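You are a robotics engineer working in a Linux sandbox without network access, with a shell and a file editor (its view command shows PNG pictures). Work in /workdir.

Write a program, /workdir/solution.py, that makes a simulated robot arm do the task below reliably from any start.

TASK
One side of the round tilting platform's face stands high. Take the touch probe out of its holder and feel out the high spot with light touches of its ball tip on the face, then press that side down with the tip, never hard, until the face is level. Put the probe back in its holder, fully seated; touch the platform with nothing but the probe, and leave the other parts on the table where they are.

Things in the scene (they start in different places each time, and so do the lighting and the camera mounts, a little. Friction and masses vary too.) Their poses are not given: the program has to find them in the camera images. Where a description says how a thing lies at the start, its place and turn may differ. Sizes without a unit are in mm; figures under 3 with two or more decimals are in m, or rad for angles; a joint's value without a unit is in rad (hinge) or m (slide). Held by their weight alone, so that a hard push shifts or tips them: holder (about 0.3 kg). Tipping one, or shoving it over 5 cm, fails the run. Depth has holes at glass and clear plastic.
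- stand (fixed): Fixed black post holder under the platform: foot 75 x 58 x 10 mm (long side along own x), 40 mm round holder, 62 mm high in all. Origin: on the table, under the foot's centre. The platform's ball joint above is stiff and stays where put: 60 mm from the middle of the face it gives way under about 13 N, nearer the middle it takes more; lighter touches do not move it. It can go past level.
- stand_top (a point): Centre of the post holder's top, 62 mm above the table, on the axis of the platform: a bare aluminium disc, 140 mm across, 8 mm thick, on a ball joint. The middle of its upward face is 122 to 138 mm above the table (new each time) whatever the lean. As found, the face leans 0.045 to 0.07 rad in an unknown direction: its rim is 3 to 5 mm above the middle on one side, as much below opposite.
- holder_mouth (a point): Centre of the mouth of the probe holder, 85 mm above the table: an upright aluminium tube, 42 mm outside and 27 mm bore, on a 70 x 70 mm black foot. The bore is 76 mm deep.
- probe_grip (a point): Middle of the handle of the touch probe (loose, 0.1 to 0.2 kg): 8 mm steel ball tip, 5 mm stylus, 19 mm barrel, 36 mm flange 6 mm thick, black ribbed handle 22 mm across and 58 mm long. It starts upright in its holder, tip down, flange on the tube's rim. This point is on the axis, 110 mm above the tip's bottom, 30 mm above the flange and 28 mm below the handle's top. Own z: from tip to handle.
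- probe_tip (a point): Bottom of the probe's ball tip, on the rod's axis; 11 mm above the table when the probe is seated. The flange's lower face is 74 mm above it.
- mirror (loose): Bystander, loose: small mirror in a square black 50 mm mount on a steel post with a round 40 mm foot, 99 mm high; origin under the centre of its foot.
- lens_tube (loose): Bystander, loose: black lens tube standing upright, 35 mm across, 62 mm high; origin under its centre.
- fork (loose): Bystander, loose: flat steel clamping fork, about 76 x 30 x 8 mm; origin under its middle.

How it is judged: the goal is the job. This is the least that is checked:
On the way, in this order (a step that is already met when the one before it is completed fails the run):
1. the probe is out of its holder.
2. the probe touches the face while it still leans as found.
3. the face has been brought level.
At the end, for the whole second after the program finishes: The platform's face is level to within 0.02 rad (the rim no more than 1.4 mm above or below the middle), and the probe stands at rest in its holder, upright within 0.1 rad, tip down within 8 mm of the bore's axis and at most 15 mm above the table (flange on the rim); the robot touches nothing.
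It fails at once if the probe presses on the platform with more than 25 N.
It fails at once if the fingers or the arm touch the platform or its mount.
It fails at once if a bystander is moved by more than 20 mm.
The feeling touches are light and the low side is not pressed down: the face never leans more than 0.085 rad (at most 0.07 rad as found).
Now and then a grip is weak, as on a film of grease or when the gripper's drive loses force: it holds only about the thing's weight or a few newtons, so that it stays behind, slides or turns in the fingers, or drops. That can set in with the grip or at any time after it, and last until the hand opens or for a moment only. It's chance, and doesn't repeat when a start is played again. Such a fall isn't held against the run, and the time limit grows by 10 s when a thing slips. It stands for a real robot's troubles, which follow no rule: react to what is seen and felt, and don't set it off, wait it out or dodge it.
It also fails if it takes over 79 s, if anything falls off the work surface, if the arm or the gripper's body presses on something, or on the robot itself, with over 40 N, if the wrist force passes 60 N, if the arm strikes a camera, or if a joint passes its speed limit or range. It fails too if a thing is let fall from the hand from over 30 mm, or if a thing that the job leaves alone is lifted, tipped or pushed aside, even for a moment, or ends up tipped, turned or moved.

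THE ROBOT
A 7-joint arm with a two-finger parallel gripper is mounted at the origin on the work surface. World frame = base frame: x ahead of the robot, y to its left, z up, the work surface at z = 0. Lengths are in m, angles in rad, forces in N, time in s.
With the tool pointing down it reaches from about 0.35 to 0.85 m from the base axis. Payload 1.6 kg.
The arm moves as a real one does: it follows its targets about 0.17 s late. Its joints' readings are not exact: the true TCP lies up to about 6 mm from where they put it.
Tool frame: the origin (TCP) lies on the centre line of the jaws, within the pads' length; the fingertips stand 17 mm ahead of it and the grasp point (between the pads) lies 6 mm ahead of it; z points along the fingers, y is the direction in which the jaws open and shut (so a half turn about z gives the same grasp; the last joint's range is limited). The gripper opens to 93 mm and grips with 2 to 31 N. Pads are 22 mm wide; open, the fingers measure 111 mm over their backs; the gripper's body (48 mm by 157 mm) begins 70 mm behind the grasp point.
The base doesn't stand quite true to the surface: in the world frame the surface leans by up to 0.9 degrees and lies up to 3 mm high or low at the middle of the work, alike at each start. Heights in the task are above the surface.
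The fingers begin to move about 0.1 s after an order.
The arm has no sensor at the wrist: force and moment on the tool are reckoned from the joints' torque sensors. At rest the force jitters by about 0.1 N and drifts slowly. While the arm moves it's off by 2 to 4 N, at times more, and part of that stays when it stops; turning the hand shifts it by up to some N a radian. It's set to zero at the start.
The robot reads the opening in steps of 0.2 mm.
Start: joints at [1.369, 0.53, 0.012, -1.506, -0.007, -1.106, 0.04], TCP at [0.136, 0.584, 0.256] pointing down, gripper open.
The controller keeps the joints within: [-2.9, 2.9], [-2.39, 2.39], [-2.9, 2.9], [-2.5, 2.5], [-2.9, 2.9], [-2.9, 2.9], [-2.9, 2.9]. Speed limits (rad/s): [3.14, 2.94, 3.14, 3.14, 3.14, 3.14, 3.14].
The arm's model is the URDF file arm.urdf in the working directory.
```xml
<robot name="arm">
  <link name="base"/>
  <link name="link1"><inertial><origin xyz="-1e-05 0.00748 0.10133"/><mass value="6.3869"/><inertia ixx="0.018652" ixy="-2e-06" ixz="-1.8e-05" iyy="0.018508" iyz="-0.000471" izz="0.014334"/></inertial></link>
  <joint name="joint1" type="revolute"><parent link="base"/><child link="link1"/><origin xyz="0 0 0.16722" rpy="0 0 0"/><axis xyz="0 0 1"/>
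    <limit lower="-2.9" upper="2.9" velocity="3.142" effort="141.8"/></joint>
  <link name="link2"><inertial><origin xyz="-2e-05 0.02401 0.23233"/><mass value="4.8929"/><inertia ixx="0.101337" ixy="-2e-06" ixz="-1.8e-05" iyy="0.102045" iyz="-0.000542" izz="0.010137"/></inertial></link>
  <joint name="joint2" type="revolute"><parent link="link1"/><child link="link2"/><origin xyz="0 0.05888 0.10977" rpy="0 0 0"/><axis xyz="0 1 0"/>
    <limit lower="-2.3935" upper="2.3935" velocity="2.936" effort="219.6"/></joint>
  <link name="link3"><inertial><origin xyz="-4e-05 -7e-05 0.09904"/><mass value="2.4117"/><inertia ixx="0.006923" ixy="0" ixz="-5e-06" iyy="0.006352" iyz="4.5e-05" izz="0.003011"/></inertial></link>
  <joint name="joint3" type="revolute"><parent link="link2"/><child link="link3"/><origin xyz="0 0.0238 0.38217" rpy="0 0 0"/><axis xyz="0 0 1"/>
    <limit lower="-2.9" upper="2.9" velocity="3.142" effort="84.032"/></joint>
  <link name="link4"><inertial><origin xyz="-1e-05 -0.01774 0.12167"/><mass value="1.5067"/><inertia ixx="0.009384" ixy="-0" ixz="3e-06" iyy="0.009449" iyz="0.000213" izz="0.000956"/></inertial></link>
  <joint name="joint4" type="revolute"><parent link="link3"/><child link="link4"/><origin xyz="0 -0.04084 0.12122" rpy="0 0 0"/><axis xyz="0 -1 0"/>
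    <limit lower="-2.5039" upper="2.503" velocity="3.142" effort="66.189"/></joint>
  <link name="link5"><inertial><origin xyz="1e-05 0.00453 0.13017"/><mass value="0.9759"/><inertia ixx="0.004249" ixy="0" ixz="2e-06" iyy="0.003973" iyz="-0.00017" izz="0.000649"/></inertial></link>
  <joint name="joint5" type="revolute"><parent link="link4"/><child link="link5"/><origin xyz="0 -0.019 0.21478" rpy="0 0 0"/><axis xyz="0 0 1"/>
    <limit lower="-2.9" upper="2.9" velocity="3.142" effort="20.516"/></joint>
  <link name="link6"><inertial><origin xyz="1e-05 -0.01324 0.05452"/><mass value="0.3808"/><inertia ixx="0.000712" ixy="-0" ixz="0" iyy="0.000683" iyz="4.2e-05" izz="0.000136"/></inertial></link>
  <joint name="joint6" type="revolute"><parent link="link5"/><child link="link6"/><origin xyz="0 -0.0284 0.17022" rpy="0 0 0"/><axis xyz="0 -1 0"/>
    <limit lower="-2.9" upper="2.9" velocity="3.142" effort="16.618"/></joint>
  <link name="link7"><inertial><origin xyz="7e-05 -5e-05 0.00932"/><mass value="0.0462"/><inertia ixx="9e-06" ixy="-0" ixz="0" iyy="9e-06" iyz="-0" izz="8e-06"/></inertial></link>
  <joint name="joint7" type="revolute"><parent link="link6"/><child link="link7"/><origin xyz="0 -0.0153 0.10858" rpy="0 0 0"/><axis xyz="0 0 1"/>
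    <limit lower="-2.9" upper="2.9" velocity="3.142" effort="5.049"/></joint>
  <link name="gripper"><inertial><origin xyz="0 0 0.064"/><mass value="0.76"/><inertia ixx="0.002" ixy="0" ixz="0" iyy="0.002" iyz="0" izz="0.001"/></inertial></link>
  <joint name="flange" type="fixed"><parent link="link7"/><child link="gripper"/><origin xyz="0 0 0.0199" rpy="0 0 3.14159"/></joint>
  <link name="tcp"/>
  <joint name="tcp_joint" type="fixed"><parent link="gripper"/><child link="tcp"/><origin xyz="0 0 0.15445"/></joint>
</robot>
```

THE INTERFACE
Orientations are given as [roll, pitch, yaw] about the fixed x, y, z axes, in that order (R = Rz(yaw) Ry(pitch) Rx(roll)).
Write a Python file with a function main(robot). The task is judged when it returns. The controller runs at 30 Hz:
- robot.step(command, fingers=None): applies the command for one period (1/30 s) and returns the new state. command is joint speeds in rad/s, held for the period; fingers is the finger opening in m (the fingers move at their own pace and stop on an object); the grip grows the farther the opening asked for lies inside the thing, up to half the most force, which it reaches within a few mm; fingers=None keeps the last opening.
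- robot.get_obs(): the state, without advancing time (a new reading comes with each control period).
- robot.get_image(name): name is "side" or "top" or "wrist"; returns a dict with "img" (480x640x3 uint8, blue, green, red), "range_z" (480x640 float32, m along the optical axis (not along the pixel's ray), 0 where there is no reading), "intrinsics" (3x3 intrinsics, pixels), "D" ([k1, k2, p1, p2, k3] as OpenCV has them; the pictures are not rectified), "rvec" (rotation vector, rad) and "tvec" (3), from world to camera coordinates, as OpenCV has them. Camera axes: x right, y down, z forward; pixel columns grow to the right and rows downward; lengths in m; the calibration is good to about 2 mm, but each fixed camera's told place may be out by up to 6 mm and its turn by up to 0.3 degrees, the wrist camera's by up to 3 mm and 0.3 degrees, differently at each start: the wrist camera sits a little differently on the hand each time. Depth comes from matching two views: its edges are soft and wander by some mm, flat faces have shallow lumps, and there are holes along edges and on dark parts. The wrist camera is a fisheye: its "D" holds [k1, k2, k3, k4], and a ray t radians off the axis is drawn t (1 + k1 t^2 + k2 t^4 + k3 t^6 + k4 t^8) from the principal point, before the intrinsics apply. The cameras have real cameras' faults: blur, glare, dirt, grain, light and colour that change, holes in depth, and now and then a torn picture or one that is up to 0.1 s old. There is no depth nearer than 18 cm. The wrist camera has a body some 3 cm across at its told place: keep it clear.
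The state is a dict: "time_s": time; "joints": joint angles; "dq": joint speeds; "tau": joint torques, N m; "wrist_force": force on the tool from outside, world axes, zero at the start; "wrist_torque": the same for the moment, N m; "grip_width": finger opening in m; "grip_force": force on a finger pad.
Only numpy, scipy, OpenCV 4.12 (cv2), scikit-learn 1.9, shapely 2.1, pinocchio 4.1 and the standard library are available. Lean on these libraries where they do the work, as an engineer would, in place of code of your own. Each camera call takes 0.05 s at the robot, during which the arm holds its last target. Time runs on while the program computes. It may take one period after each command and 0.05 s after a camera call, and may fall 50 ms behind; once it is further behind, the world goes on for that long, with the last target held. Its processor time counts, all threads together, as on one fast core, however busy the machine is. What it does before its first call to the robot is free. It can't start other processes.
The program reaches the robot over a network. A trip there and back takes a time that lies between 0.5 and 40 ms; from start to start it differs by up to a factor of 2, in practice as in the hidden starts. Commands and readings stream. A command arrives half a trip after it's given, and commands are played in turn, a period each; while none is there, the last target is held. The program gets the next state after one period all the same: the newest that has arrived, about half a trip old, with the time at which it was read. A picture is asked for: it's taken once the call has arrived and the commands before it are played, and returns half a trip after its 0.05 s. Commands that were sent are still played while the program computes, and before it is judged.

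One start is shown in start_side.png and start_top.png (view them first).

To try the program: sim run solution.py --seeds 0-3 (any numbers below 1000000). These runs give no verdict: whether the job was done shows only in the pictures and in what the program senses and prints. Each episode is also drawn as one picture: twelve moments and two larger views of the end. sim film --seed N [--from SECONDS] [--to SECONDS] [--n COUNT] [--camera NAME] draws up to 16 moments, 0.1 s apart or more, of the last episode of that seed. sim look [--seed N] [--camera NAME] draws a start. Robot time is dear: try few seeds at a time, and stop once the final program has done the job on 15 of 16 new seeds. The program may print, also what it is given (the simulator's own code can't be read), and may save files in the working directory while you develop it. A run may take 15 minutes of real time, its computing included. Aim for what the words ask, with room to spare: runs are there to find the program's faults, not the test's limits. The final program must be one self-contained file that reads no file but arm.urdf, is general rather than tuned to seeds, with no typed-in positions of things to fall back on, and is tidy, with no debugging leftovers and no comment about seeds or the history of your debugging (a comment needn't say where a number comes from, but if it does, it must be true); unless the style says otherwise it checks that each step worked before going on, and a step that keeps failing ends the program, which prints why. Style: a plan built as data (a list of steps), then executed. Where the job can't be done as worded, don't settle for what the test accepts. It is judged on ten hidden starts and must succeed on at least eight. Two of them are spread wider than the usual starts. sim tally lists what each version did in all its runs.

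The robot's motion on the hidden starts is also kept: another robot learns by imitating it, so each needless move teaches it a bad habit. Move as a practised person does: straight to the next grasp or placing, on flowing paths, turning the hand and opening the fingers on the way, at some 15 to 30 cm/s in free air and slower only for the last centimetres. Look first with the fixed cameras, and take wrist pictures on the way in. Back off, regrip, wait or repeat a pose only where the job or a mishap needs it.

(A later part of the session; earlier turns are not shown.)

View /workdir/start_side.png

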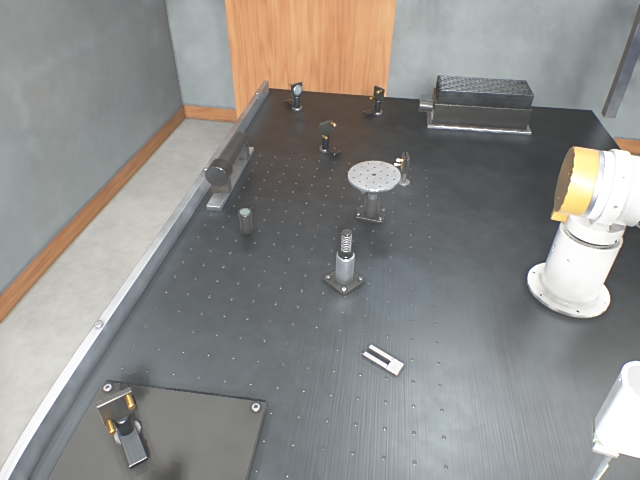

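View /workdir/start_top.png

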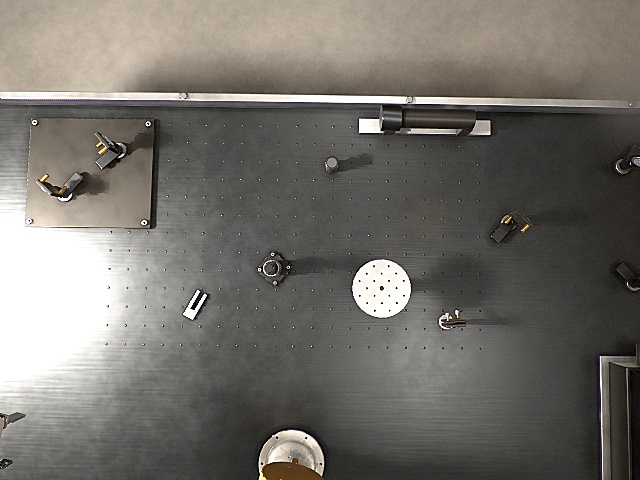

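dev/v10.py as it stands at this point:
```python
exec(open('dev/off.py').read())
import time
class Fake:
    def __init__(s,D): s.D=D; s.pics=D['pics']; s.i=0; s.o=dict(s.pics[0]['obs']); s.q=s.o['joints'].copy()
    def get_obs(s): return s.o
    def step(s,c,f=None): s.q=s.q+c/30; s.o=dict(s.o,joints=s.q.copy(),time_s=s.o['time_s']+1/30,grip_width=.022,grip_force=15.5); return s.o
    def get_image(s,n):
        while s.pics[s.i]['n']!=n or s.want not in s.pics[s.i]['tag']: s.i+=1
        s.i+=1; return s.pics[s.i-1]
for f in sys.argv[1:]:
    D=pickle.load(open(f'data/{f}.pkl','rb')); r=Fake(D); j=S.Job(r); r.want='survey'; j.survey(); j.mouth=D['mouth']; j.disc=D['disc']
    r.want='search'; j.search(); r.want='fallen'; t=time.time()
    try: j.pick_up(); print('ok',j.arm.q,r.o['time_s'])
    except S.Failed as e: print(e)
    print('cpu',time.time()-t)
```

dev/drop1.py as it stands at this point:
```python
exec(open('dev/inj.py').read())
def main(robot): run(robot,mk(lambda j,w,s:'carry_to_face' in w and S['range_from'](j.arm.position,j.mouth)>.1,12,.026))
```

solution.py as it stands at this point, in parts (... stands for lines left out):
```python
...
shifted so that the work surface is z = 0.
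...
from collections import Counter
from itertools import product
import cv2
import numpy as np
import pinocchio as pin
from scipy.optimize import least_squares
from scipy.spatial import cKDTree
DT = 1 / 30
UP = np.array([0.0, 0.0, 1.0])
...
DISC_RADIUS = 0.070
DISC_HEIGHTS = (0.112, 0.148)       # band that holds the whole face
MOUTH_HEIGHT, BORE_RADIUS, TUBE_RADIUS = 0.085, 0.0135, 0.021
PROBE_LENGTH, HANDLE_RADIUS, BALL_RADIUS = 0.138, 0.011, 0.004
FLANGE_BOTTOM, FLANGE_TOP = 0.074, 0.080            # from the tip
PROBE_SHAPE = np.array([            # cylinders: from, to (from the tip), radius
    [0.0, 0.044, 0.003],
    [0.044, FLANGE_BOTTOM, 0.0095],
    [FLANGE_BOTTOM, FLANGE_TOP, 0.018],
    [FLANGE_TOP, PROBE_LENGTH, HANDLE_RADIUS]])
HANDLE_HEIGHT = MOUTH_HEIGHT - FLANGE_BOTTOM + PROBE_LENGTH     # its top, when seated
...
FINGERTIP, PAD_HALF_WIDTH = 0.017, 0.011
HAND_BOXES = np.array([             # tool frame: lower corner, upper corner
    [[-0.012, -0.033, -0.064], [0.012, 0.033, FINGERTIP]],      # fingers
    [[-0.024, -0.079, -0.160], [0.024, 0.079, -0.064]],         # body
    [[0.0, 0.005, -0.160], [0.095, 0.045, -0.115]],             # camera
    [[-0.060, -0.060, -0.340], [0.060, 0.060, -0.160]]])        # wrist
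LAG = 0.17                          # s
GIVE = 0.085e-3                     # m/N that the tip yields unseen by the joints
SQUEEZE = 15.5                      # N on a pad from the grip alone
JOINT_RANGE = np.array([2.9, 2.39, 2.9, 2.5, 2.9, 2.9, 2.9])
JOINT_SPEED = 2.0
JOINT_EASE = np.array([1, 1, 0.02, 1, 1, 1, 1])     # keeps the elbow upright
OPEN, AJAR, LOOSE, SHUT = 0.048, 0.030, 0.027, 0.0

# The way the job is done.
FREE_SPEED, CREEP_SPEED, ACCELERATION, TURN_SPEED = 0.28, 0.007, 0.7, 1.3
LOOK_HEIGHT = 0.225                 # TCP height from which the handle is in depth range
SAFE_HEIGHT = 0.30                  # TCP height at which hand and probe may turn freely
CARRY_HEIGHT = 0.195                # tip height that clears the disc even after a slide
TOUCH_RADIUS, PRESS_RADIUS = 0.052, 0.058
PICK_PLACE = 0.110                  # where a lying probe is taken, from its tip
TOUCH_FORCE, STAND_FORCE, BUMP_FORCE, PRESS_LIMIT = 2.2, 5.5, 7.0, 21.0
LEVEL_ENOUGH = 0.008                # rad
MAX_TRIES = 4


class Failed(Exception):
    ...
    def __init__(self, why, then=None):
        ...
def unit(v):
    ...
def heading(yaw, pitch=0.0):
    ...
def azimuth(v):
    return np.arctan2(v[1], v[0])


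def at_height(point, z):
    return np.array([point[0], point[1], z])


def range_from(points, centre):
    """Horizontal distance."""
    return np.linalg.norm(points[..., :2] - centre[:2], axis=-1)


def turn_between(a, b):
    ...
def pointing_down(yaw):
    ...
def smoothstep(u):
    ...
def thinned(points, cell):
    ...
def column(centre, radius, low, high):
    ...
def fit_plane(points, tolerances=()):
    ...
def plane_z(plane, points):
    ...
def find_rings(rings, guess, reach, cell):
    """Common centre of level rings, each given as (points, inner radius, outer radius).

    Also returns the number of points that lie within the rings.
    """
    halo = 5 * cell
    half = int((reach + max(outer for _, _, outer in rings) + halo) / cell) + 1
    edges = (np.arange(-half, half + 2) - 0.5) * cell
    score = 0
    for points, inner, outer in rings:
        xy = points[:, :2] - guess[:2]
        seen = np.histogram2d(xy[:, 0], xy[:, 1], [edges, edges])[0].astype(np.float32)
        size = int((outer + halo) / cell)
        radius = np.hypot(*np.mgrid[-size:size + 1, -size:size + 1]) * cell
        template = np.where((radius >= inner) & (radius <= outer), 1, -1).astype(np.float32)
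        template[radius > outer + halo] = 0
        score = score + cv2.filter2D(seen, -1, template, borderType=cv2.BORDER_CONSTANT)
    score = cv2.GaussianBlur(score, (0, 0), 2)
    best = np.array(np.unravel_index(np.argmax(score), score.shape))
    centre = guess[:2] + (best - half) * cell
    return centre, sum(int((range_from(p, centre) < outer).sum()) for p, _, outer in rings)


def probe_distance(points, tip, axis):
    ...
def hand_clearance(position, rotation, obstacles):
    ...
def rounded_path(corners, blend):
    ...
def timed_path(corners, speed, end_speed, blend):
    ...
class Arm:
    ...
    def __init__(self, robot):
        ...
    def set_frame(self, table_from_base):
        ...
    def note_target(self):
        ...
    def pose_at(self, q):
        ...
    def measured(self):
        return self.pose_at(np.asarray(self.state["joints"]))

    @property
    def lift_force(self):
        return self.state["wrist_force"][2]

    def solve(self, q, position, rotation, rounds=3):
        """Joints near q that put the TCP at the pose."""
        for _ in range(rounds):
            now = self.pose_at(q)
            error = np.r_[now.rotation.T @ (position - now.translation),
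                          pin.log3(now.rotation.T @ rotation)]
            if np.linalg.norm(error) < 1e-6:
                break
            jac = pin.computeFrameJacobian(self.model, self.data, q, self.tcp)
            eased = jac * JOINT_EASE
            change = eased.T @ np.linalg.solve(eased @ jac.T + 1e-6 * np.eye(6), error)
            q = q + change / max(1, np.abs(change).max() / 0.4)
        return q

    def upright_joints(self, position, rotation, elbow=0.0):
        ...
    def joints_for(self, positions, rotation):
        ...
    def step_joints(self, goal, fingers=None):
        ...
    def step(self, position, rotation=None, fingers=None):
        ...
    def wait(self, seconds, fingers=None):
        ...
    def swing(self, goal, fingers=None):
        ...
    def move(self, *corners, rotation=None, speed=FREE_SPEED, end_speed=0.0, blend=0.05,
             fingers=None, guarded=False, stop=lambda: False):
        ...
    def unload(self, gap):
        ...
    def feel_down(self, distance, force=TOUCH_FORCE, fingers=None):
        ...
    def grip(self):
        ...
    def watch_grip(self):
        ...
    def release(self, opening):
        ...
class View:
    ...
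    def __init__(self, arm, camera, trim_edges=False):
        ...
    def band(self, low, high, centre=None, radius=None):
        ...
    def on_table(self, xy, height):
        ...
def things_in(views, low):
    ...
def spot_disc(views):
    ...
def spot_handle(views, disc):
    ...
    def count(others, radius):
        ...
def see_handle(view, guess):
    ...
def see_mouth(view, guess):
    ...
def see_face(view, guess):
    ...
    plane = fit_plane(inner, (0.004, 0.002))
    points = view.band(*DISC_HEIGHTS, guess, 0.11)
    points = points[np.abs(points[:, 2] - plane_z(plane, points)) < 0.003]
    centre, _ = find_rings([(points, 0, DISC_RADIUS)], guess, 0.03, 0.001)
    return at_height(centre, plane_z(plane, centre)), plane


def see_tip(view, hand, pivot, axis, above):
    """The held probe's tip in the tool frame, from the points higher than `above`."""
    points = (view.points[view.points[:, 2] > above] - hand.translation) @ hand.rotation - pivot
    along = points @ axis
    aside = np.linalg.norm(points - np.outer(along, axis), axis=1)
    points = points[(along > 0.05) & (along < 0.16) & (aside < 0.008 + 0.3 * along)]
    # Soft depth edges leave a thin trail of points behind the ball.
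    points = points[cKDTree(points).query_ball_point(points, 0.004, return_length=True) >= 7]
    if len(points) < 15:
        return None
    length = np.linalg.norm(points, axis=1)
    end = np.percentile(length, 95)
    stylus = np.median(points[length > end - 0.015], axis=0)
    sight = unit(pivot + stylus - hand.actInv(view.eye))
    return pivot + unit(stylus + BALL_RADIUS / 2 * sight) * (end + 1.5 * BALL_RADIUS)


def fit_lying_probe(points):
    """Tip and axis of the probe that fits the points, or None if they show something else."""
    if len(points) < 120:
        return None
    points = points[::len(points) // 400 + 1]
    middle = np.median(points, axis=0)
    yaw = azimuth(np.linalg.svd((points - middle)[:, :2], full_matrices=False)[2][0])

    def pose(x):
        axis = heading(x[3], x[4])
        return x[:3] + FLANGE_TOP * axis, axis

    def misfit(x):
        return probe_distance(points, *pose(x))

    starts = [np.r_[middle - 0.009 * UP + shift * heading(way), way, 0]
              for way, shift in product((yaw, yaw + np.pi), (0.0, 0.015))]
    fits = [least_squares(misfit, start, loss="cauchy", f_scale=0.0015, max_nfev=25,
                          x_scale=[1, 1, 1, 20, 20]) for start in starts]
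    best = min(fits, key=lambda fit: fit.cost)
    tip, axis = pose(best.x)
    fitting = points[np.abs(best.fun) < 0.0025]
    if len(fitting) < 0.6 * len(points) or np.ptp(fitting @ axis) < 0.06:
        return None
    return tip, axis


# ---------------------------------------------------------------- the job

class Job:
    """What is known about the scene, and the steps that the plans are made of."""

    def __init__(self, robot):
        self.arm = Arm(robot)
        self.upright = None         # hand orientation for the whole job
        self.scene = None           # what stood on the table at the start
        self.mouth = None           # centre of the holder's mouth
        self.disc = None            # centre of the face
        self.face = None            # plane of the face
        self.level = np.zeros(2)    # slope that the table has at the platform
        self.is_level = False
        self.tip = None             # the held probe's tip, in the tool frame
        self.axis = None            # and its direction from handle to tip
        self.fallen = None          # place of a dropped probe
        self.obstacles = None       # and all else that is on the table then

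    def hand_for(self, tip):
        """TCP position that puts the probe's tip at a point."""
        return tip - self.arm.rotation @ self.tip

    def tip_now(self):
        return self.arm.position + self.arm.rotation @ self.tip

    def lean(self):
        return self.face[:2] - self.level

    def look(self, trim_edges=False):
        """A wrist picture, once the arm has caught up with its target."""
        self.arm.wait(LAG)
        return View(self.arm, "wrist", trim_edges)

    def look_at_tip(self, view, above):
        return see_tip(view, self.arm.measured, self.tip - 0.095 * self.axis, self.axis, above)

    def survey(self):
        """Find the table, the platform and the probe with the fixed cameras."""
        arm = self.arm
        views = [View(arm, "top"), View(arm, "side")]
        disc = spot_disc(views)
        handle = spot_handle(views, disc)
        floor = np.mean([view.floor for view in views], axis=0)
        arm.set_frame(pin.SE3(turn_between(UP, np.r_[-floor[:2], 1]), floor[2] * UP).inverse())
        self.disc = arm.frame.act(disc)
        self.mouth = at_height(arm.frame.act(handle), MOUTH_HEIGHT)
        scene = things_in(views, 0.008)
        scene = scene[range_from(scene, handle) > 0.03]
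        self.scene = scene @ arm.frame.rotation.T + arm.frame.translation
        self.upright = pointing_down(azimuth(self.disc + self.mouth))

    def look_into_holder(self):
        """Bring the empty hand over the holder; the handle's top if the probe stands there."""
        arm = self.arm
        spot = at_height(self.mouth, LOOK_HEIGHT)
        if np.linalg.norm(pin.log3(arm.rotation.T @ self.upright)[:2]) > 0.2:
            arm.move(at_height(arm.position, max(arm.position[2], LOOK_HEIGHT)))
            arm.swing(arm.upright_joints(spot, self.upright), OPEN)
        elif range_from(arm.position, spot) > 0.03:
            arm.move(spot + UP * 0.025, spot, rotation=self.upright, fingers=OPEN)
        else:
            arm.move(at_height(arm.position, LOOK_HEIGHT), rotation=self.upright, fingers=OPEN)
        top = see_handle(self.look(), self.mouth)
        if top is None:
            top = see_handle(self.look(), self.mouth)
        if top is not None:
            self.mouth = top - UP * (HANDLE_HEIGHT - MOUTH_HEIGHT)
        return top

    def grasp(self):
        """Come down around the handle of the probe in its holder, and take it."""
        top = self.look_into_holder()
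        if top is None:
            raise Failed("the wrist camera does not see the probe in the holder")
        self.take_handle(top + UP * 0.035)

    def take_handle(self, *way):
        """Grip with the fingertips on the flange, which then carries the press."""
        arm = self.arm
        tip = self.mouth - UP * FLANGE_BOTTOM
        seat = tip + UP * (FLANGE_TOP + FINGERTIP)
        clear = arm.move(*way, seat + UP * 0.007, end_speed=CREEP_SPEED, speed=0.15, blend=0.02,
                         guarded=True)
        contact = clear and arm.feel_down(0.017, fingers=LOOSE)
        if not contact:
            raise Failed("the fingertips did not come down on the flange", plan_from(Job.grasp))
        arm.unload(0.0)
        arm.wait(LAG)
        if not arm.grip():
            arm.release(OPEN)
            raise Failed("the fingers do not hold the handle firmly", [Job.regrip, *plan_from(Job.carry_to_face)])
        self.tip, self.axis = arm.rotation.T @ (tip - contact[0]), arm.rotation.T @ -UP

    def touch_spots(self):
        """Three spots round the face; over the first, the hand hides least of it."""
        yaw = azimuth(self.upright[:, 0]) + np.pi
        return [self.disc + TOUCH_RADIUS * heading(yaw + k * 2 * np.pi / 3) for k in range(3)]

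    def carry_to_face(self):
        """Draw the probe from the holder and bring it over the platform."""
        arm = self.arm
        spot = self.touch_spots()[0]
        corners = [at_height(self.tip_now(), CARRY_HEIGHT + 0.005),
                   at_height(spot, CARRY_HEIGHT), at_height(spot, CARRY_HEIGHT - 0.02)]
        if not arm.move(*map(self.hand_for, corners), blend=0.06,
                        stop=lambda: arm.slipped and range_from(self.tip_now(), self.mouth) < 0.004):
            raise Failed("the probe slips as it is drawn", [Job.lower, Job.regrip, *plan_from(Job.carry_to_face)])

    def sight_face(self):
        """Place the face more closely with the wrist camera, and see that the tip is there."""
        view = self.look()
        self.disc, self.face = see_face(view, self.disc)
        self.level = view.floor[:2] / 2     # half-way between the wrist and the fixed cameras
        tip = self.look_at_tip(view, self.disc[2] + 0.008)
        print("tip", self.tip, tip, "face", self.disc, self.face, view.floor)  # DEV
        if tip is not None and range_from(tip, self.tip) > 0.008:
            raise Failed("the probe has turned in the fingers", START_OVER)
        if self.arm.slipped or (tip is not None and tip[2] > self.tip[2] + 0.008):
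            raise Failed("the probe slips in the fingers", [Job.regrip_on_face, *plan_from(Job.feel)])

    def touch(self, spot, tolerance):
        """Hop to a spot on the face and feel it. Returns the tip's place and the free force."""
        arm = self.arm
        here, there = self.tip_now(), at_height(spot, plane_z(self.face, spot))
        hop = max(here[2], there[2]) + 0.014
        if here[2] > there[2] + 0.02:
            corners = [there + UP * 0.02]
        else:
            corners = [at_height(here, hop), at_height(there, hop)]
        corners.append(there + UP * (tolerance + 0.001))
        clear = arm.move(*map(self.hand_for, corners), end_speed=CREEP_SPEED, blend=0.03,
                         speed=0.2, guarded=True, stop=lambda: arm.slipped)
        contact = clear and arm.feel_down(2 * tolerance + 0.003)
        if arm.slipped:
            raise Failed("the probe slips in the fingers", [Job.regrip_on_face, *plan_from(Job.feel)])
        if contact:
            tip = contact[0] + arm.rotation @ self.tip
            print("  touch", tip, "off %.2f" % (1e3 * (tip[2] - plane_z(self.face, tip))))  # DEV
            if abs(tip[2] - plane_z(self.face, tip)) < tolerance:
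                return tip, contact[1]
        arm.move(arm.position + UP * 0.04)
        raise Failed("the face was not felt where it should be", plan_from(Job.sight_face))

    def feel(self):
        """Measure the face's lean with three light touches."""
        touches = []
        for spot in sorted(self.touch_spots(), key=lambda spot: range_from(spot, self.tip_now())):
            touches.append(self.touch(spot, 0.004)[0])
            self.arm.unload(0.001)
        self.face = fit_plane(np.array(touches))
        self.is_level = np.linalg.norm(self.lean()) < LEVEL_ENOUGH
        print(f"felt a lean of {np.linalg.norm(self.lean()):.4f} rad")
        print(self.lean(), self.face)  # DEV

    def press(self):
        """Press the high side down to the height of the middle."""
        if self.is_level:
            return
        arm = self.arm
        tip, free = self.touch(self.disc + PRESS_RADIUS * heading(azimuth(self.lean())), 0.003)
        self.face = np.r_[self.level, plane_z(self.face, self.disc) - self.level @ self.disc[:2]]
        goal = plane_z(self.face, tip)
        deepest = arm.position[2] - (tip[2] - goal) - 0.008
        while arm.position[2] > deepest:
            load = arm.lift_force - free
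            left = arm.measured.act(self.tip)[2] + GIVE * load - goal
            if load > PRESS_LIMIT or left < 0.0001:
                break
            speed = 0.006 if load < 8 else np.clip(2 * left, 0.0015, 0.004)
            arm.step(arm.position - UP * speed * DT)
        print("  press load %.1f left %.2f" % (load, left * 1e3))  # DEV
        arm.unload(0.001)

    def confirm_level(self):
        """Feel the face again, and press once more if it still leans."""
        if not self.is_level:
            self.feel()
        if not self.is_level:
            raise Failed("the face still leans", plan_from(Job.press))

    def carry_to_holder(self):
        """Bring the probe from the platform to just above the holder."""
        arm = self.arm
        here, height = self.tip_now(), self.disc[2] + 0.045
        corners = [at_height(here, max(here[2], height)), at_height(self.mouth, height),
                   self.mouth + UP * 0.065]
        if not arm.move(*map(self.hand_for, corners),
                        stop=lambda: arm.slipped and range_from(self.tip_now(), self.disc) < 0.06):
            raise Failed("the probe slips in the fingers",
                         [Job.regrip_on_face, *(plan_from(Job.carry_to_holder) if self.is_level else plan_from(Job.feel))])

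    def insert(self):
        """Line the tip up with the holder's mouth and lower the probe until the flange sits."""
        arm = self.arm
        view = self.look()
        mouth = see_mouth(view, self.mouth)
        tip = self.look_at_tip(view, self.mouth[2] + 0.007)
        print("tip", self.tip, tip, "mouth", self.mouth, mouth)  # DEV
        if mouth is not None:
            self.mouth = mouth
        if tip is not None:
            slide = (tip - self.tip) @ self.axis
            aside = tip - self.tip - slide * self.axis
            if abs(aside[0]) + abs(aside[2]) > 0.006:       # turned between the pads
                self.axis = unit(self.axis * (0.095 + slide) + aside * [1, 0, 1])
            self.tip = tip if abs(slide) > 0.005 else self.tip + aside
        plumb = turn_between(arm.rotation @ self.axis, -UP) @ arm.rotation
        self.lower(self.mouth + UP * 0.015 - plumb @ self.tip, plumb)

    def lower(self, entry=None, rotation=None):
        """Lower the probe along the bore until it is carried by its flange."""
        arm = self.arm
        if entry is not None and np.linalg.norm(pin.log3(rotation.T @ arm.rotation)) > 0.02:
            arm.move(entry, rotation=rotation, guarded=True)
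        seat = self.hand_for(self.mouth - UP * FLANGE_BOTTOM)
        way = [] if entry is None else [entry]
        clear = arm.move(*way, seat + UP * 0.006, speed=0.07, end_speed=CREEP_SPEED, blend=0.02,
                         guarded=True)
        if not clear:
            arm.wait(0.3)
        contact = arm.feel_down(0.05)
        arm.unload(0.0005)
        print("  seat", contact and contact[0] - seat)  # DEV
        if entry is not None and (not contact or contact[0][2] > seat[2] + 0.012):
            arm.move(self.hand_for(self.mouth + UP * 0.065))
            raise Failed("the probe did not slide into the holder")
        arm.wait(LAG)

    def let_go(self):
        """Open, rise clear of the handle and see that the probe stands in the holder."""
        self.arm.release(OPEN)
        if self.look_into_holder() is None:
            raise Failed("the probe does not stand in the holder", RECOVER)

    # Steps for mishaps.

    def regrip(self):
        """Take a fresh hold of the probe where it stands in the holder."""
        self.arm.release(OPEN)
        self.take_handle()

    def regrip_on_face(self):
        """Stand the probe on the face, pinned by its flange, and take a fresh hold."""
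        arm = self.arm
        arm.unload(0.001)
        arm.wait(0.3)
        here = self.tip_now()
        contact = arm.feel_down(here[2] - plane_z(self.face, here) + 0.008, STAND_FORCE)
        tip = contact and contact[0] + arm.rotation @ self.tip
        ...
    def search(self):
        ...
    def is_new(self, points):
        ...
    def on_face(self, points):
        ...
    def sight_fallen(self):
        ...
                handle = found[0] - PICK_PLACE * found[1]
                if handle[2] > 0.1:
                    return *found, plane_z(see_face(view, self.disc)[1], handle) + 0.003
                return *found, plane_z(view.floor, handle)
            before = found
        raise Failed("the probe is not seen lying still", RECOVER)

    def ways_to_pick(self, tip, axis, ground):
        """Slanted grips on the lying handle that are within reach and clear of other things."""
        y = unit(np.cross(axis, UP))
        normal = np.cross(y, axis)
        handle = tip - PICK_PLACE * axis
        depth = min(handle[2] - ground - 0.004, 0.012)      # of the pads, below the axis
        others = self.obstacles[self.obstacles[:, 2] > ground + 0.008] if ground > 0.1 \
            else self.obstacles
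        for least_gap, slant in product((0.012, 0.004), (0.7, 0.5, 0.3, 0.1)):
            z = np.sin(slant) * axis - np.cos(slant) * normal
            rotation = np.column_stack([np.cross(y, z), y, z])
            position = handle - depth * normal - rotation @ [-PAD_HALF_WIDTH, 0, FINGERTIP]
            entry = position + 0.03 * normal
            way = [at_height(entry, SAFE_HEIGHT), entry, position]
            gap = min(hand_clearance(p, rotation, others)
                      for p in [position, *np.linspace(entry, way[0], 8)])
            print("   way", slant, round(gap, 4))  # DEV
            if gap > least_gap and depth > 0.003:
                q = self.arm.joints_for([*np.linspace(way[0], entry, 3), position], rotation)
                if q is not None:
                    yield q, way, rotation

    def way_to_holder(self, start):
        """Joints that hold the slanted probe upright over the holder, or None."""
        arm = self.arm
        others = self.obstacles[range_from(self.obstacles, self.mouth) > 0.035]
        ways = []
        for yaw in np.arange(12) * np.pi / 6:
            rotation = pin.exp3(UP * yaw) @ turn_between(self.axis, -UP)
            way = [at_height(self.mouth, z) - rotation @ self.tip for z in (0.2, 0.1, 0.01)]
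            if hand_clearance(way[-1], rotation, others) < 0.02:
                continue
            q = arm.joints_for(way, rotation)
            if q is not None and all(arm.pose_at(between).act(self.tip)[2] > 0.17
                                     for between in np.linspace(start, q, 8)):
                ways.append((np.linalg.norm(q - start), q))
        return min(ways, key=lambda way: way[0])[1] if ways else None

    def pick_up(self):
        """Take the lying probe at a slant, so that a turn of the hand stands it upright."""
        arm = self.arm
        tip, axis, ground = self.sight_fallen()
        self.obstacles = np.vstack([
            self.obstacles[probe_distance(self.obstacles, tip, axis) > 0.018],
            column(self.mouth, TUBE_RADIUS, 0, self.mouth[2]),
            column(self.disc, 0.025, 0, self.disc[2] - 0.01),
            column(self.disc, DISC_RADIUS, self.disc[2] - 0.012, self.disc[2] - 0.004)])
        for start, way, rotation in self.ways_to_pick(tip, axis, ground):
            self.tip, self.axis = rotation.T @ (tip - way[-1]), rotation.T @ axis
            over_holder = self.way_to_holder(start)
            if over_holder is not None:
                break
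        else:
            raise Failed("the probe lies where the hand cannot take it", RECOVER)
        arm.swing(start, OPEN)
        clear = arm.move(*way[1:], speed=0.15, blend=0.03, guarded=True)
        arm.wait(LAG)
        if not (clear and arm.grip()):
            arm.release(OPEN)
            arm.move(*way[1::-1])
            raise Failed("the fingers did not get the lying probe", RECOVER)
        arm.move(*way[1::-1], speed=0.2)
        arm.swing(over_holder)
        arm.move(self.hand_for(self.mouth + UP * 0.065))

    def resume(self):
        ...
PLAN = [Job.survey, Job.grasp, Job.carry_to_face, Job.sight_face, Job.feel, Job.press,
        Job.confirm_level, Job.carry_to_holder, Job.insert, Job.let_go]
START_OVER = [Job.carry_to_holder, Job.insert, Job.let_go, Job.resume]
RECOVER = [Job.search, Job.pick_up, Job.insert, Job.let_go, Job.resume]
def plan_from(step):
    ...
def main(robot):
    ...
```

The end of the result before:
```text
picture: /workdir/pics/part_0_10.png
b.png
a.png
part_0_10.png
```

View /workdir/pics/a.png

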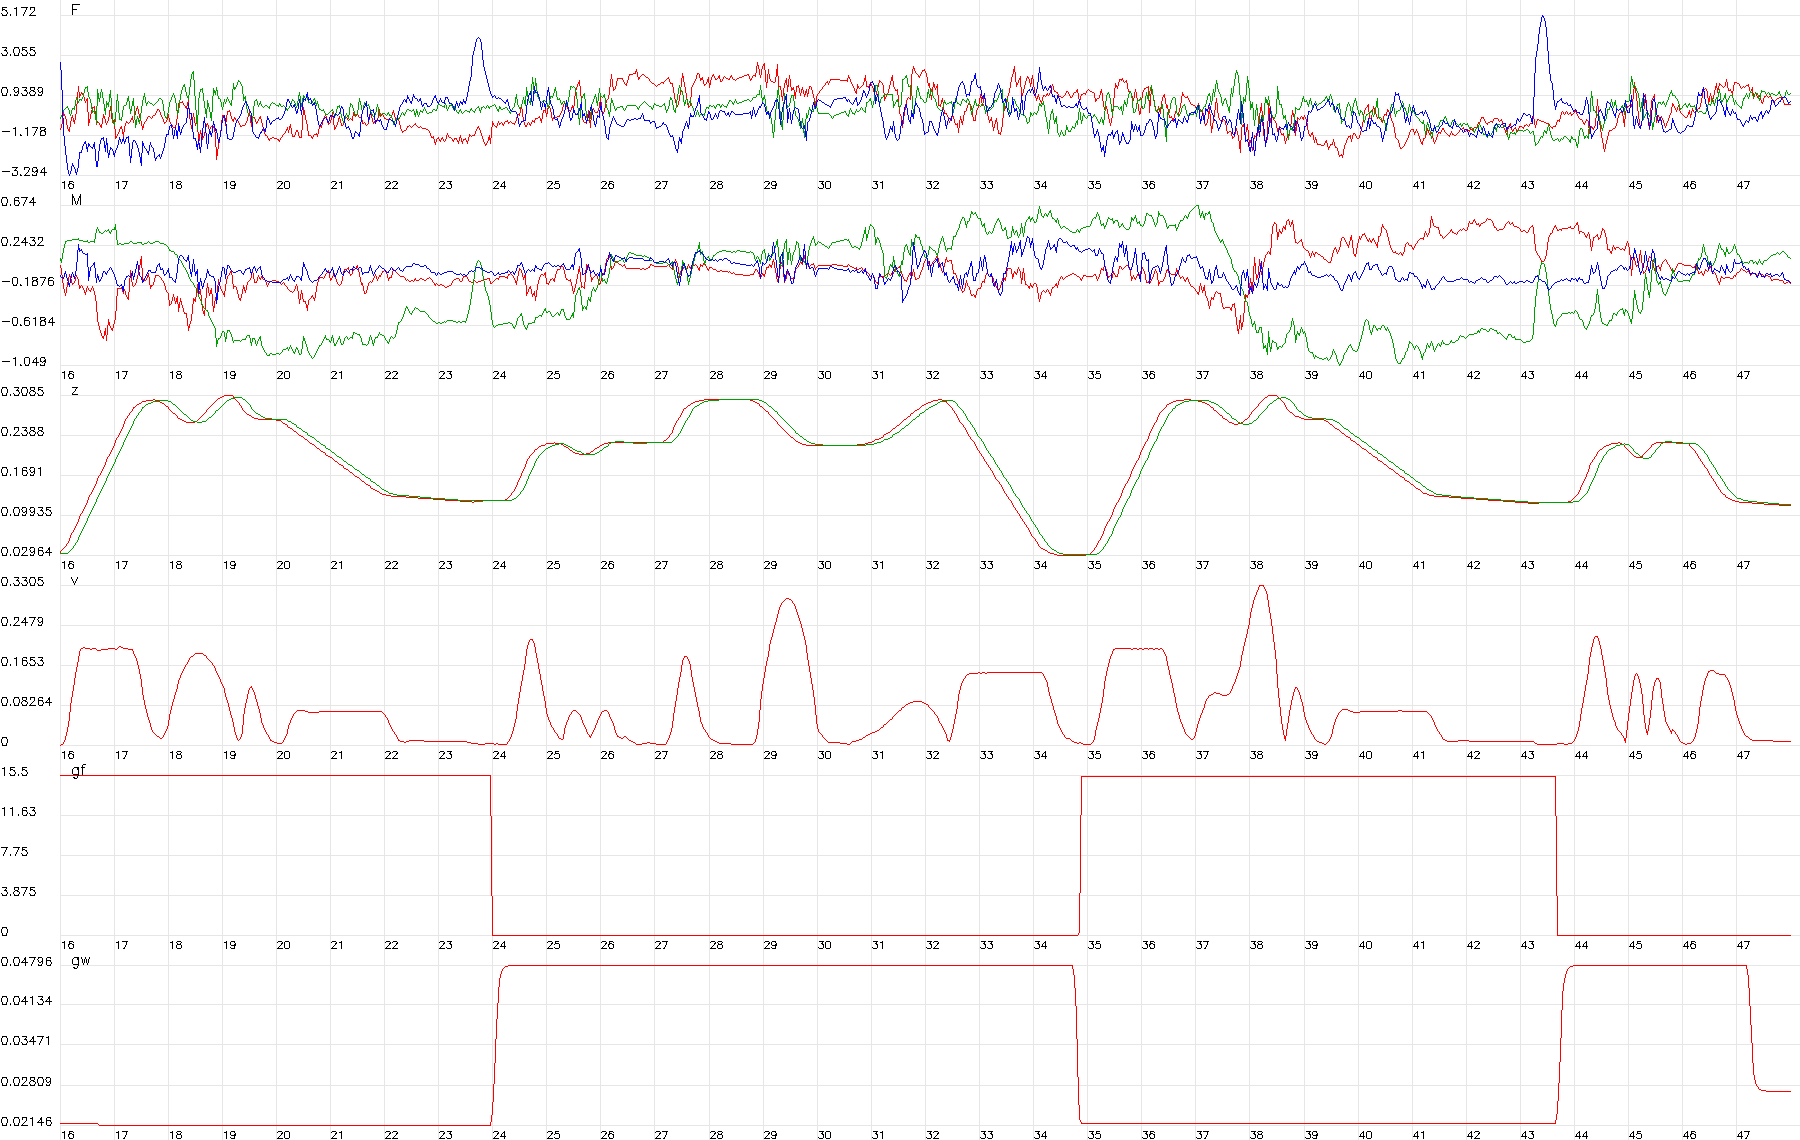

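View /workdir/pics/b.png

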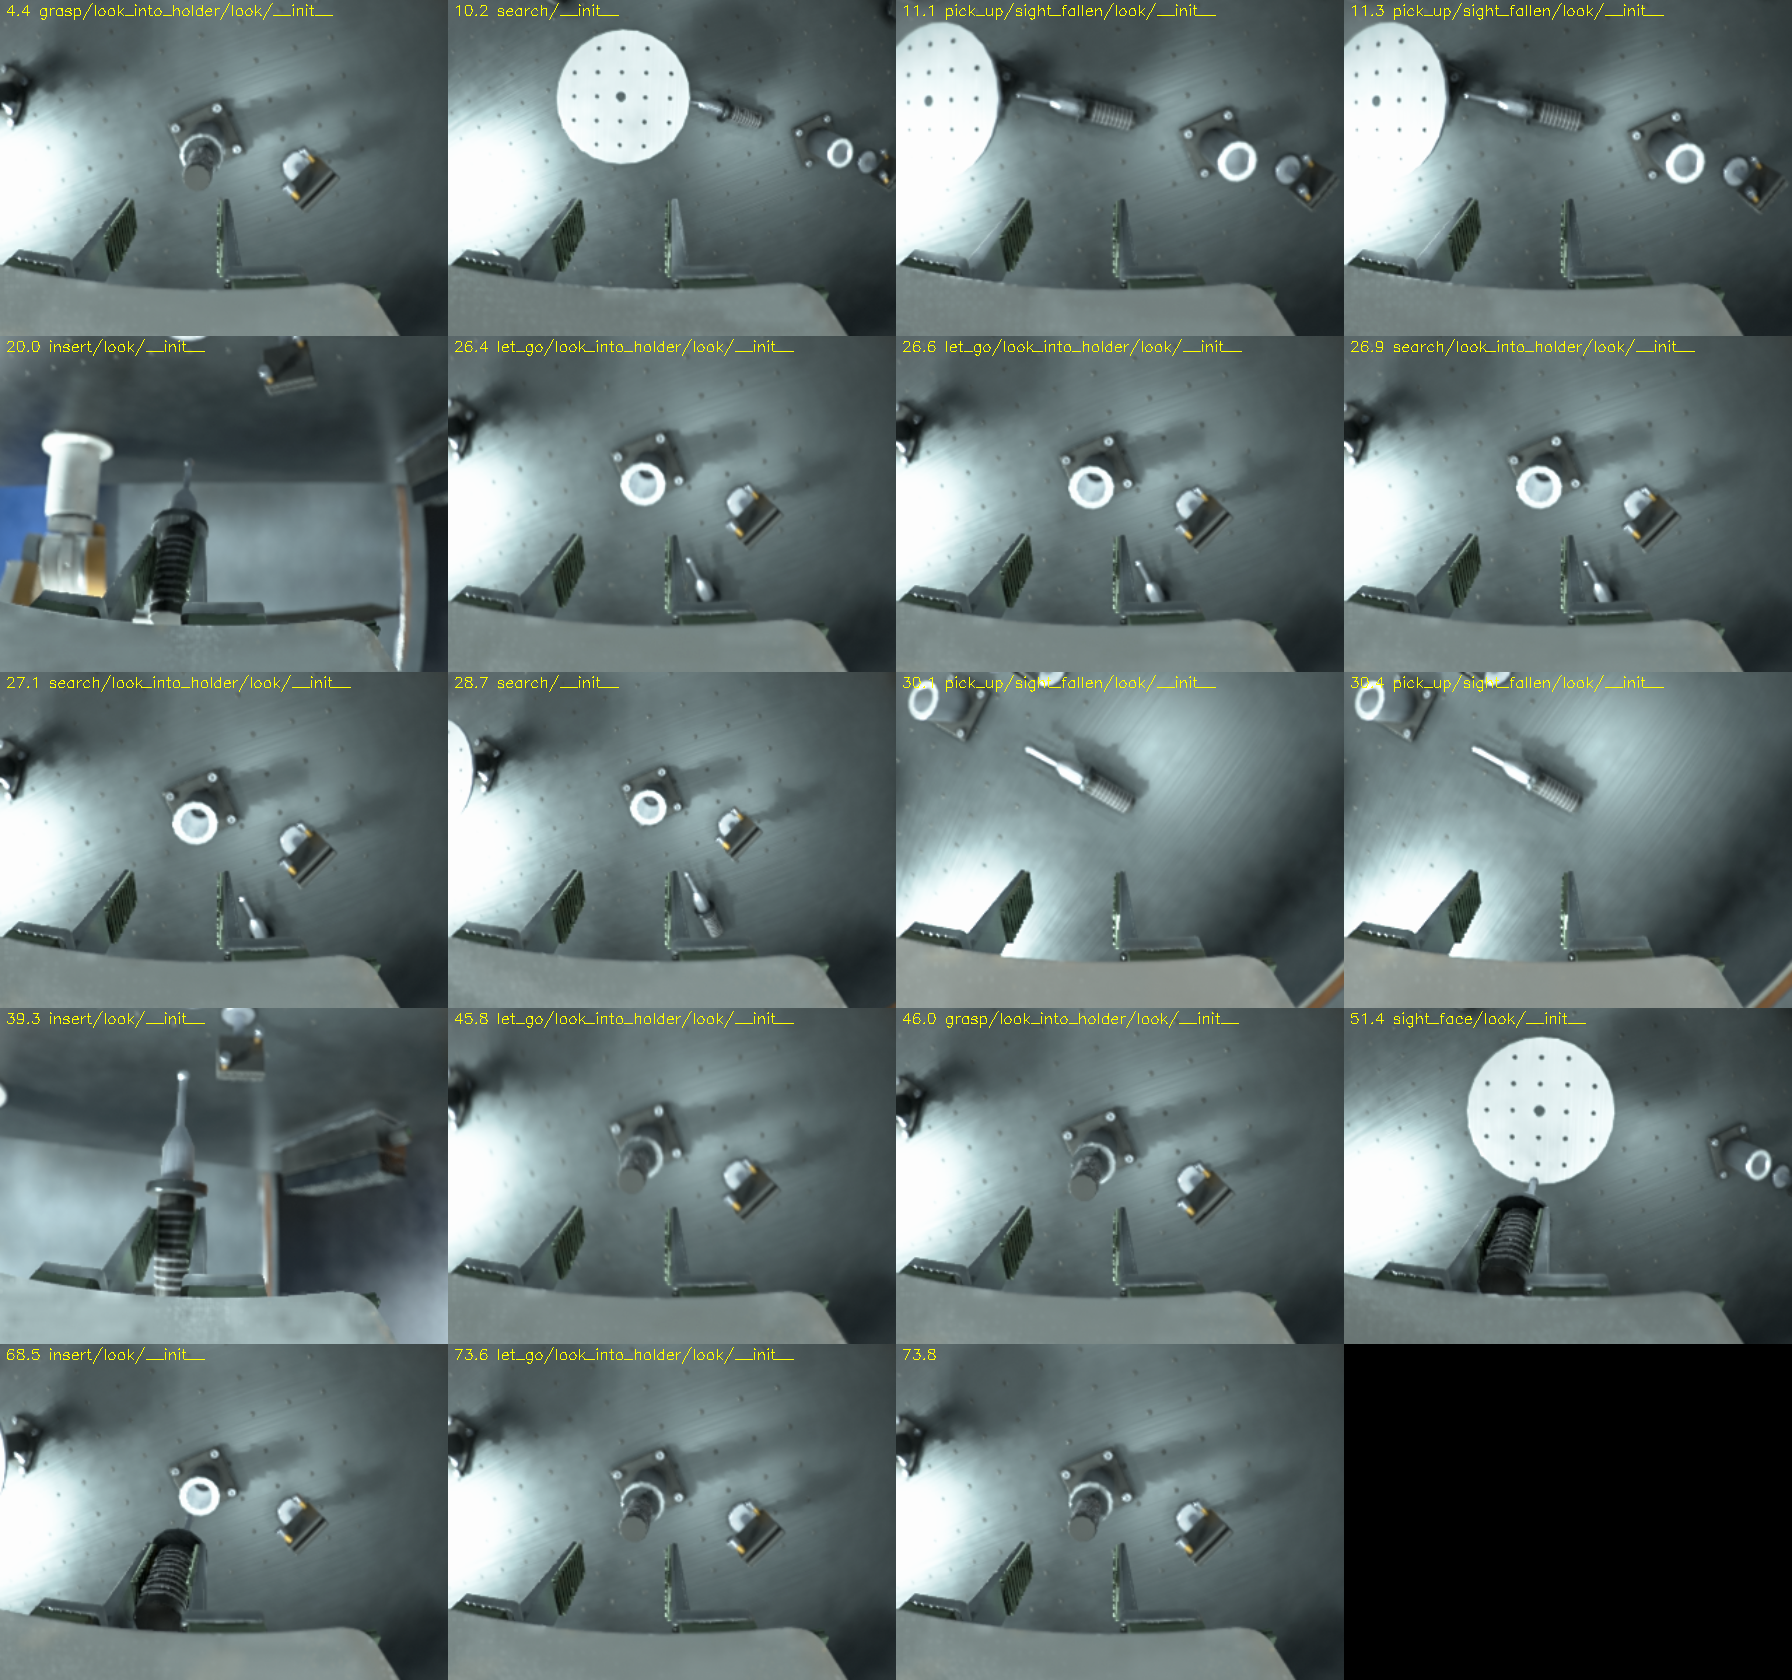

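```bash
cd /workdir; python3 - <<'E'
s=open('solution.py').read()
s=s.replace('''def see_tip(view, hand, pivot, axis, above):
    """The held probe's tip in the tool frame, from the points higher than `above`."""
    points = (view.points[view.points[:, 2] > above] - hand.translation) @ hand.rotation - pivot
    along = points @ axis
    aside = np.linalg.norm(points - np.outer(along, axis), axis=1)
    points = points[(along > 0.05) & (along < 0.16) & (aside < 0.008 + 0.3 * along)]
''','''def see_tip(points, eye, pivot, axis):
    """The tip of the held probe, which may have slid or turned about `pivot`; tool frame."""
    points = points - pivot
    length = np.linalg.norm(points, axis=1)
    points = points[(length > 0.05) & (length < 0.16) & (np.abs(points[:, 1]) < 0.012)
                    & (points @ axis > 0.4 * length)]
''').replace("unit(pivot + stylus - hand.actInv(view.eye))","unit(pivot + stylus - eye)")
s=s.replace('''        return see_tip(view, self.arm.measured, self.tip - 0.095 * self.axis, self.axis, above)
''','''        """The tip as seen among the points that are higher than `above` and off the platform."""
        hand, points = self.arm.measured, view.points[view.points[:, 2] > above]
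        points = points[(range_from(points, self.disc) > DISC_RADIUS + 0.015)
                        | (points[:, 2] > self.disc[2] + 0.008)]
        return see_tip((points - hand.translation) @ hand.rotation, hand.actInv(view.eye),
                       self.tip - PIVOT * self.axis, self.axis)
''')
s=s.replace("PICK_PLACE = 0.110 ","PIVOT = 0.098                       # middle of the pads' hold on the probe, from its tip\nPICK_PLACE = 0.110 ")
a=s.index("    def insert"); b=s.index("    def let_go")
s=s[:a]+'''    def insert(self):
        """Line the tip up with the holder's mouth and lower the probe into the bore."""
        arm = self.arm
        view = self.look()
        mouth = see_mouth(view, self.mouth)
        tip = self.look_at_tip(view, self.mouth[2] + 0.02)
        print("tip", self.tip, tip, "mouth", self.mouth, mouth)  # DEV
        if mouth is not None:
            self.mouth = mouth
        if tip is None and not arm.on_flange:
            raise Failed("the wrist camera does not see the tip")
        if tip is not None:
            slide = (tip - self.tip) @ self.axis
            aside = tip - self.tip - slide * self.axis
            if np.hypot(aside[0], aside[2]) > 0.007:
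                self.axis = unit((tip - self.tip + PIVOT * self.axis) * [1, 0, 1])
                self.tip = tip
                plumb = turn_between(arm.rotation @ self.axis, -UP) @ arm.rotation
                arm.move(self.mouth + UP * HOVER - plumb @ tip, rotation=plumb)
                raise Failed("the probe has turned in the fingers")
            self.tip = tip if abs(slide) > 0.005 else self.tip + aside
        if not self.lower(self.hand_for(self.mouth + UP * 0.015)):
            arm.move(self.hand_for(self.mouth + UP * HOVER))
            raise Failed("the probe did not slide into the holder")

    def lower(self, *way):
        """Lower the probe along the bore; True if its flange came to rest on the rim."""
        arm = self.arm
        seat = self.hand_for(self.mouth - UP * FLANGE_BOTTOM)
        if not arm.move(*way, seat + UP * 0.006, speed=0.08, end_speed=CREEP_SPEED, blend=0.02,
                        guarded=True):
            arm.wait(0.3)
        contact = arm.feel_down(0.05)
        arm.unload(0.0005)
        arm.wait(LAG)
        print("  seat", contact and contact[0] - seat)  # DEV
        return contact is not None and contact[0][2] < seat[2] + 0.012

'''+s[b:]
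s=s.replace("self.mouth + UP * 0.065","self.mouth + UP * HOVER")
s=s.replace("TOUCH_RADIUS, PRESS","HOVER = 0.065                       # tip above the holder's mouth while both are sighted\nTOUCH_RADIUS, PRESS",1)
s=s.replace('''    def solve(self''','''    @property
    def on_flange(self):
        """Whether the fingertips have borne on the flange ever since they closed."""
        return not self.slipped and self.least_grip > SQUEEZE

    def solve(self''')
s=s.replace('''    # Steps for mishaps.

    def regrip(self):
        """Take a fresh hold of the probe where it stands in the holder."""
        self.arm.release(OPEN)
''','''    # Steps for mishaps.

    def set_down(self):
        """Take a probe that slips as it is drawn straight back into the holder."""
        self.lower()

    def regrip(self):
        """Take a fresh hold of the probe where it stands in the holder."""
        self.arm.release(OPEN)
''').replace("[Job.lower, Job.regrip,","[Job.set_down, Job.regrip,")
a=s.index("    def ways_to_pick"); b=s.index("    def way_to_holder")
s=s[:a]+'''    def ways_to_pick(self, tip, axis, ground):
        """Slanted grips on the lying handle, each with a clear way in and out.

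        The way runs back along the probe if its tip lies under something.
        """
        y = unit(np.cross(axis, UP))
        normal = np.cross(y, axis)
        handle = tip - PICK_PLACE * axis
        depth = min(handle[2] - ground - 0.004, 0.012)      # of the pads, below the axis
        others = self.obstacles
        if ground > 0.1:
            others = others[others[:, 2] > ground + 0.008]
        overhead = others[others[:, 2] > tip[2] + 0.03]
        for least_gap, back, slant in product((0.012, 0.004), (0.0, 0.03, 0.06, 0.09),
                                              (0.7, 0.5, 0.3, 0.1)):
            retreat = -back * heading(azimuth(axis))
            if depth < 0.003 or any((range_from(overhead, tip + retreat - along * axis) < 0.012).any()
                                    for along in np.arange(0, FLANGE_TOP, 0.01)):
                continue
            z = np.sin(slant) * axis - np.cos(slant) * normal
            rotation = np.column_stack([np.cross(y, z), y, z])
            position = handle - depth * normal - rotation @ [-PAD_HALF_WIDTH, 0, FINGERTIP]
            entry = position + 0.03 * UP + retreat
            way = [at_height(entry, SAFE_HEIGHT), entry, position + 0.03 * UP, position]
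            passed = [*np.linspace(*way[:2], 8), *np.linspace(*way[1:3], 3), position]
            if all(hand_clearance(p, rotation, others) > least_gap for p in passed[::-1]):
                q = self.arm.joints_for(passed, rotation)
                print("   way", least_gap, back, slant, q)  # DEV
                if q is not None:
                    yield q, way, rotation

'''+s[b:]
s=s.replace("arm.move(*way[1:], speed=0.15, blend=0.03, guarded=True)","arm.move(*way[1:], speed=0.2, blend=0.02, guarded=True)")
s=s.replace("arm.move(*way[1::-1])","arm.move(*way[2::-1], blend=0.02)").replace("arm.move(*way[1::-1], speed=0.2)","arm.move(*way[2::-1], speed=0.2, blend=0.02)")
open('solution.py','w').write(s)
E
python3 dev/v10.py r_48_8 r_59_6
python3 - <<'E'
import pickle
L=pickle.load(open('/workdir/data/r_48_9.pkl','rb'))['log']
print([(round(l['time_s'],2),round(l['grip_force'],1)) for l in L if 32.2<l['time_s']<33])
E
cat > dev/slide.py <<'E'
exec(open('dev/inj.py').read())
def main(robot):
    k=np.random.default_rng().integers(1)
    cnt={'n':0}
    def hop(j,w,s):
        cnt['n']+= w.startswith('confirm_level/feel/touch/move'); return cnt['n']==40
    h1=mk(lambda j,w,s:'carry_to_face' in w and j.arm.position[2]>.15,2,.0235)
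    h2=mk(hop,3,.0235)
    run(robot,lambda s,w,f:h2(s,w,h1(s,w,f)))
E
cat > dev/slide2.py <<'E'
exec(open('dev/inj.py').read())
def main(robot):
    h1=mk(lambda j,w,s:'carry_to_face' in w and S['range_from'](j.arm.position,j.mouth)>.1,2,.0232)
    h2=mk(lambda j,w,s:'carry_to_holder' in w and j.is_level and S['range_from'](j.arm.position,j.disc)>.12,2,.0232)
    run(robot,lambda s,w,f:h2(s,w,h1(s,w,f)))
E
sim run dev/slide.py --seeds 11; sim run dev/slide2.py --seeds 12
```

```text
fallen [0.4612 0.0406 0.0188] 201 832
  fit (array([ 0.4438, -0.0688,  0.0363]), array([-0.1577, -0.9807,  0.1158])) 1116
  fit (array([ 0.4438, -0.0688,  0.0364]), array([-0.1585, -0.9803,  0.1178])) 1158
   way 0.012 0.06 0.1 [ 0.3599  0.3315 -0.0024 -1.7628 -0.2185 -1.1658  2.1876]
ok [ 0.2009  1.2187  0.0086 -0.7565  0.3934 -2.5947  0.3818] 13.658299999999961
cpu 0.3540942668914795
fallen [ 0.5155 -0.188   0.0258] 204 410
  fit (array([ 0.5758, -0.116 ,  0.0325]), array([0.5741, 0.8109, 0.1136])) 800
  fit (array([ 0.5759, -0.1144,  0.0334]), array([0.5661, 0.8153, 0.1218])) 743
   way 0.012 0.06 0.3 [-0.6585  0.399   0.0037 -1.6172  0.4507 -1.177  -1.8071]
ok [-0.3887  1.0564  0.0018 -1.0511 -0.4756 -2.2219 -0.4127] 14.25829999999996
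cpu 0.3269522190093994
[(32.23, 18.4), (32.26, 18.3), (32.29, 18.3), (32.33, 13.4), (32.36, 10.9), (32.39, 10.2), (32.42, 10.2), (32.46, 10.2), (32.49, 0.4), (32.52, 0.2), (32.56, 0.0), (32.59, 0.0), (32.62, 0.0), (32.66, 0.0), (32.69, 0.0), (32.73, 0.0), (32.76, 0.0), (32.79, 0.0), (32.83, 0.0), (32.86, 0.0), (32.89, 0.0), (32.92, 0.0), (32.96, 0.0), (32.99, 0.0)]
seed 11: ran (32.22 s, 0.12 s of it while the program computed)
  peaks (forces smoothed over 0.04 s; joint_speed as a share of its limit): {'wrist_N': 28.28, 'joint_speed': 0.25}
  printed:
    0.0 survey
    7.5 grasp
    INJECT 7.7917
    7.9 s, carry_to_face: the probe slips as it is drawn
      seat [ 0.0004 -0.0003  0.0218]
    10.5 set_down
    13.2 regrip
    15.4 carry_to_face
    tip [-0.0005 -0.0001  0.0965] [-0.0025  0.0016  0.0967] face [ 0.5098 -0.0194  0.133 ] [-0.0413 -0.0219  0.1536] [0.0055 0.0001 0.0006]
    15.6 sight_face
      touch [ 0.4606 -0.0042  0.1348] off 0.12
      touch [ 0.5219 -0.0703  0.1338] off 0.23
      touch [0.5484 0.0159 0.1308] off 0.24
    felt a lean of 0.0481 rad
    [-0.0426 -0.0222] [-0.0399 -0.0222  0.153 ]
    21.4 feel
      touch [ 0.4588 -0.0464  0.1358] off -0.01
      press load 13.7 left 0.03
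    24.6 press
      touch [ 0.4605 -0.0041  0.133 ] off -0.04
    INJECT 26.9833
    27.1 s, confirm_level: the probe slips in the fingers
      stand 0.013508578192249515
    28.3 s, regrip_on_face: the probe needs a fresh hold in the holder
    29.9 carry_to_holder
    tip [-0.0005 -0.0001  0.11  ] None mouth [ 0.4964 -0.2917  0.0886] [ 0.4959 -0.2922  0.0889]
    30.0 s, insert: the wrist camera does not see the tip
    tip [-0.0005 -0.0001  0.11  ] None mouth [ 0.4959 -0.2922  0.0889] [ 0.4954 -0.2917  0.0888]
    30.2 s, insert: the wrist camera does not see the tip
    tip [-0.0005 -0.0001  0.11  ] None mouth [ 0.4954 -0.2917  0.0888] [ 0.4959 -0.2922  0.0888]
    30.5 s, insert: the wrist camera does not see the tip
    tip [-0.0005 -0.0001  0.11  ] None mouth [ 0.4959 -0.2922  0.0888] [ 0.4959 -0.2922  0.0888]
    30.7 s, insert: the wrist camera does not see the tip
    giving up: insert keeps failing
    data/r_50_1.pkl grip 0.0..19.0 frame slope [ 0.0035 -0.0133]
seed 11 drawn, picture: /workdir/pics/film_21_11.png
1 run
seed 12: ran (17.3 s, 0.12 s of it while the program computed)
  peaks (forces smoothed over 0.04 s; joint_speed as a share of its limit): {'wrist_N': 12.12, 'joint_speed': 0.23}
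  printed:
    0.0 survey
    6.5 grasp
    INJECT 7.7
    9.0 carry_to_face
    tip [-0.0005  0.0001  0.0957] None face [ 0.4721 -0.3433  0.1365] [0.0547 0.0152 0.1159] [0.0064 0.0007 0.0031]
    9.2 s, sight_face: the probe slips in the fingers
      stand 0.02451806846443283
    12.9 s, regrip_on_face: the probe needs a fresh hold in the holder
    14.9 carry_to_holder
    tip [-0.0005  0.0001  0.1202] None mouth [0.4637 0.0343 0.0897] [0.4637 0.0358 0.0898]
    15.1 s, insert: the wrist camera does not see the tip
    tip [-0.0005  0.0001  0.1202] None mouth [0.4637 0.0358 0.0898] [0.4637 0.0358 0.0899]
    15.3 s, insert: the wrist camera does not see the tip
    tip [-0.0005  0.0001  0.1202] None mouth [0.4637 0.0358 0.0899] [0.4637 0.0358 0.0899]
    15.5 s, insert: the wrist camera does not see the tip
    tip [-0.0005  0.0001  0.1202] None mouth [0.4637 0.0358 0.0899] [0.4637 0.0358 0.0898]
    15.8 s, insert: the wrist camera does not see the tip
    giving up: insert keeps failing
    data/r_47_34.pkl grip 0.0..22.1 frame slope [ 0.0057 -0.0128]
seed 12 drawn, picture: /workdir/pics/film_22_12.png
1 run
```

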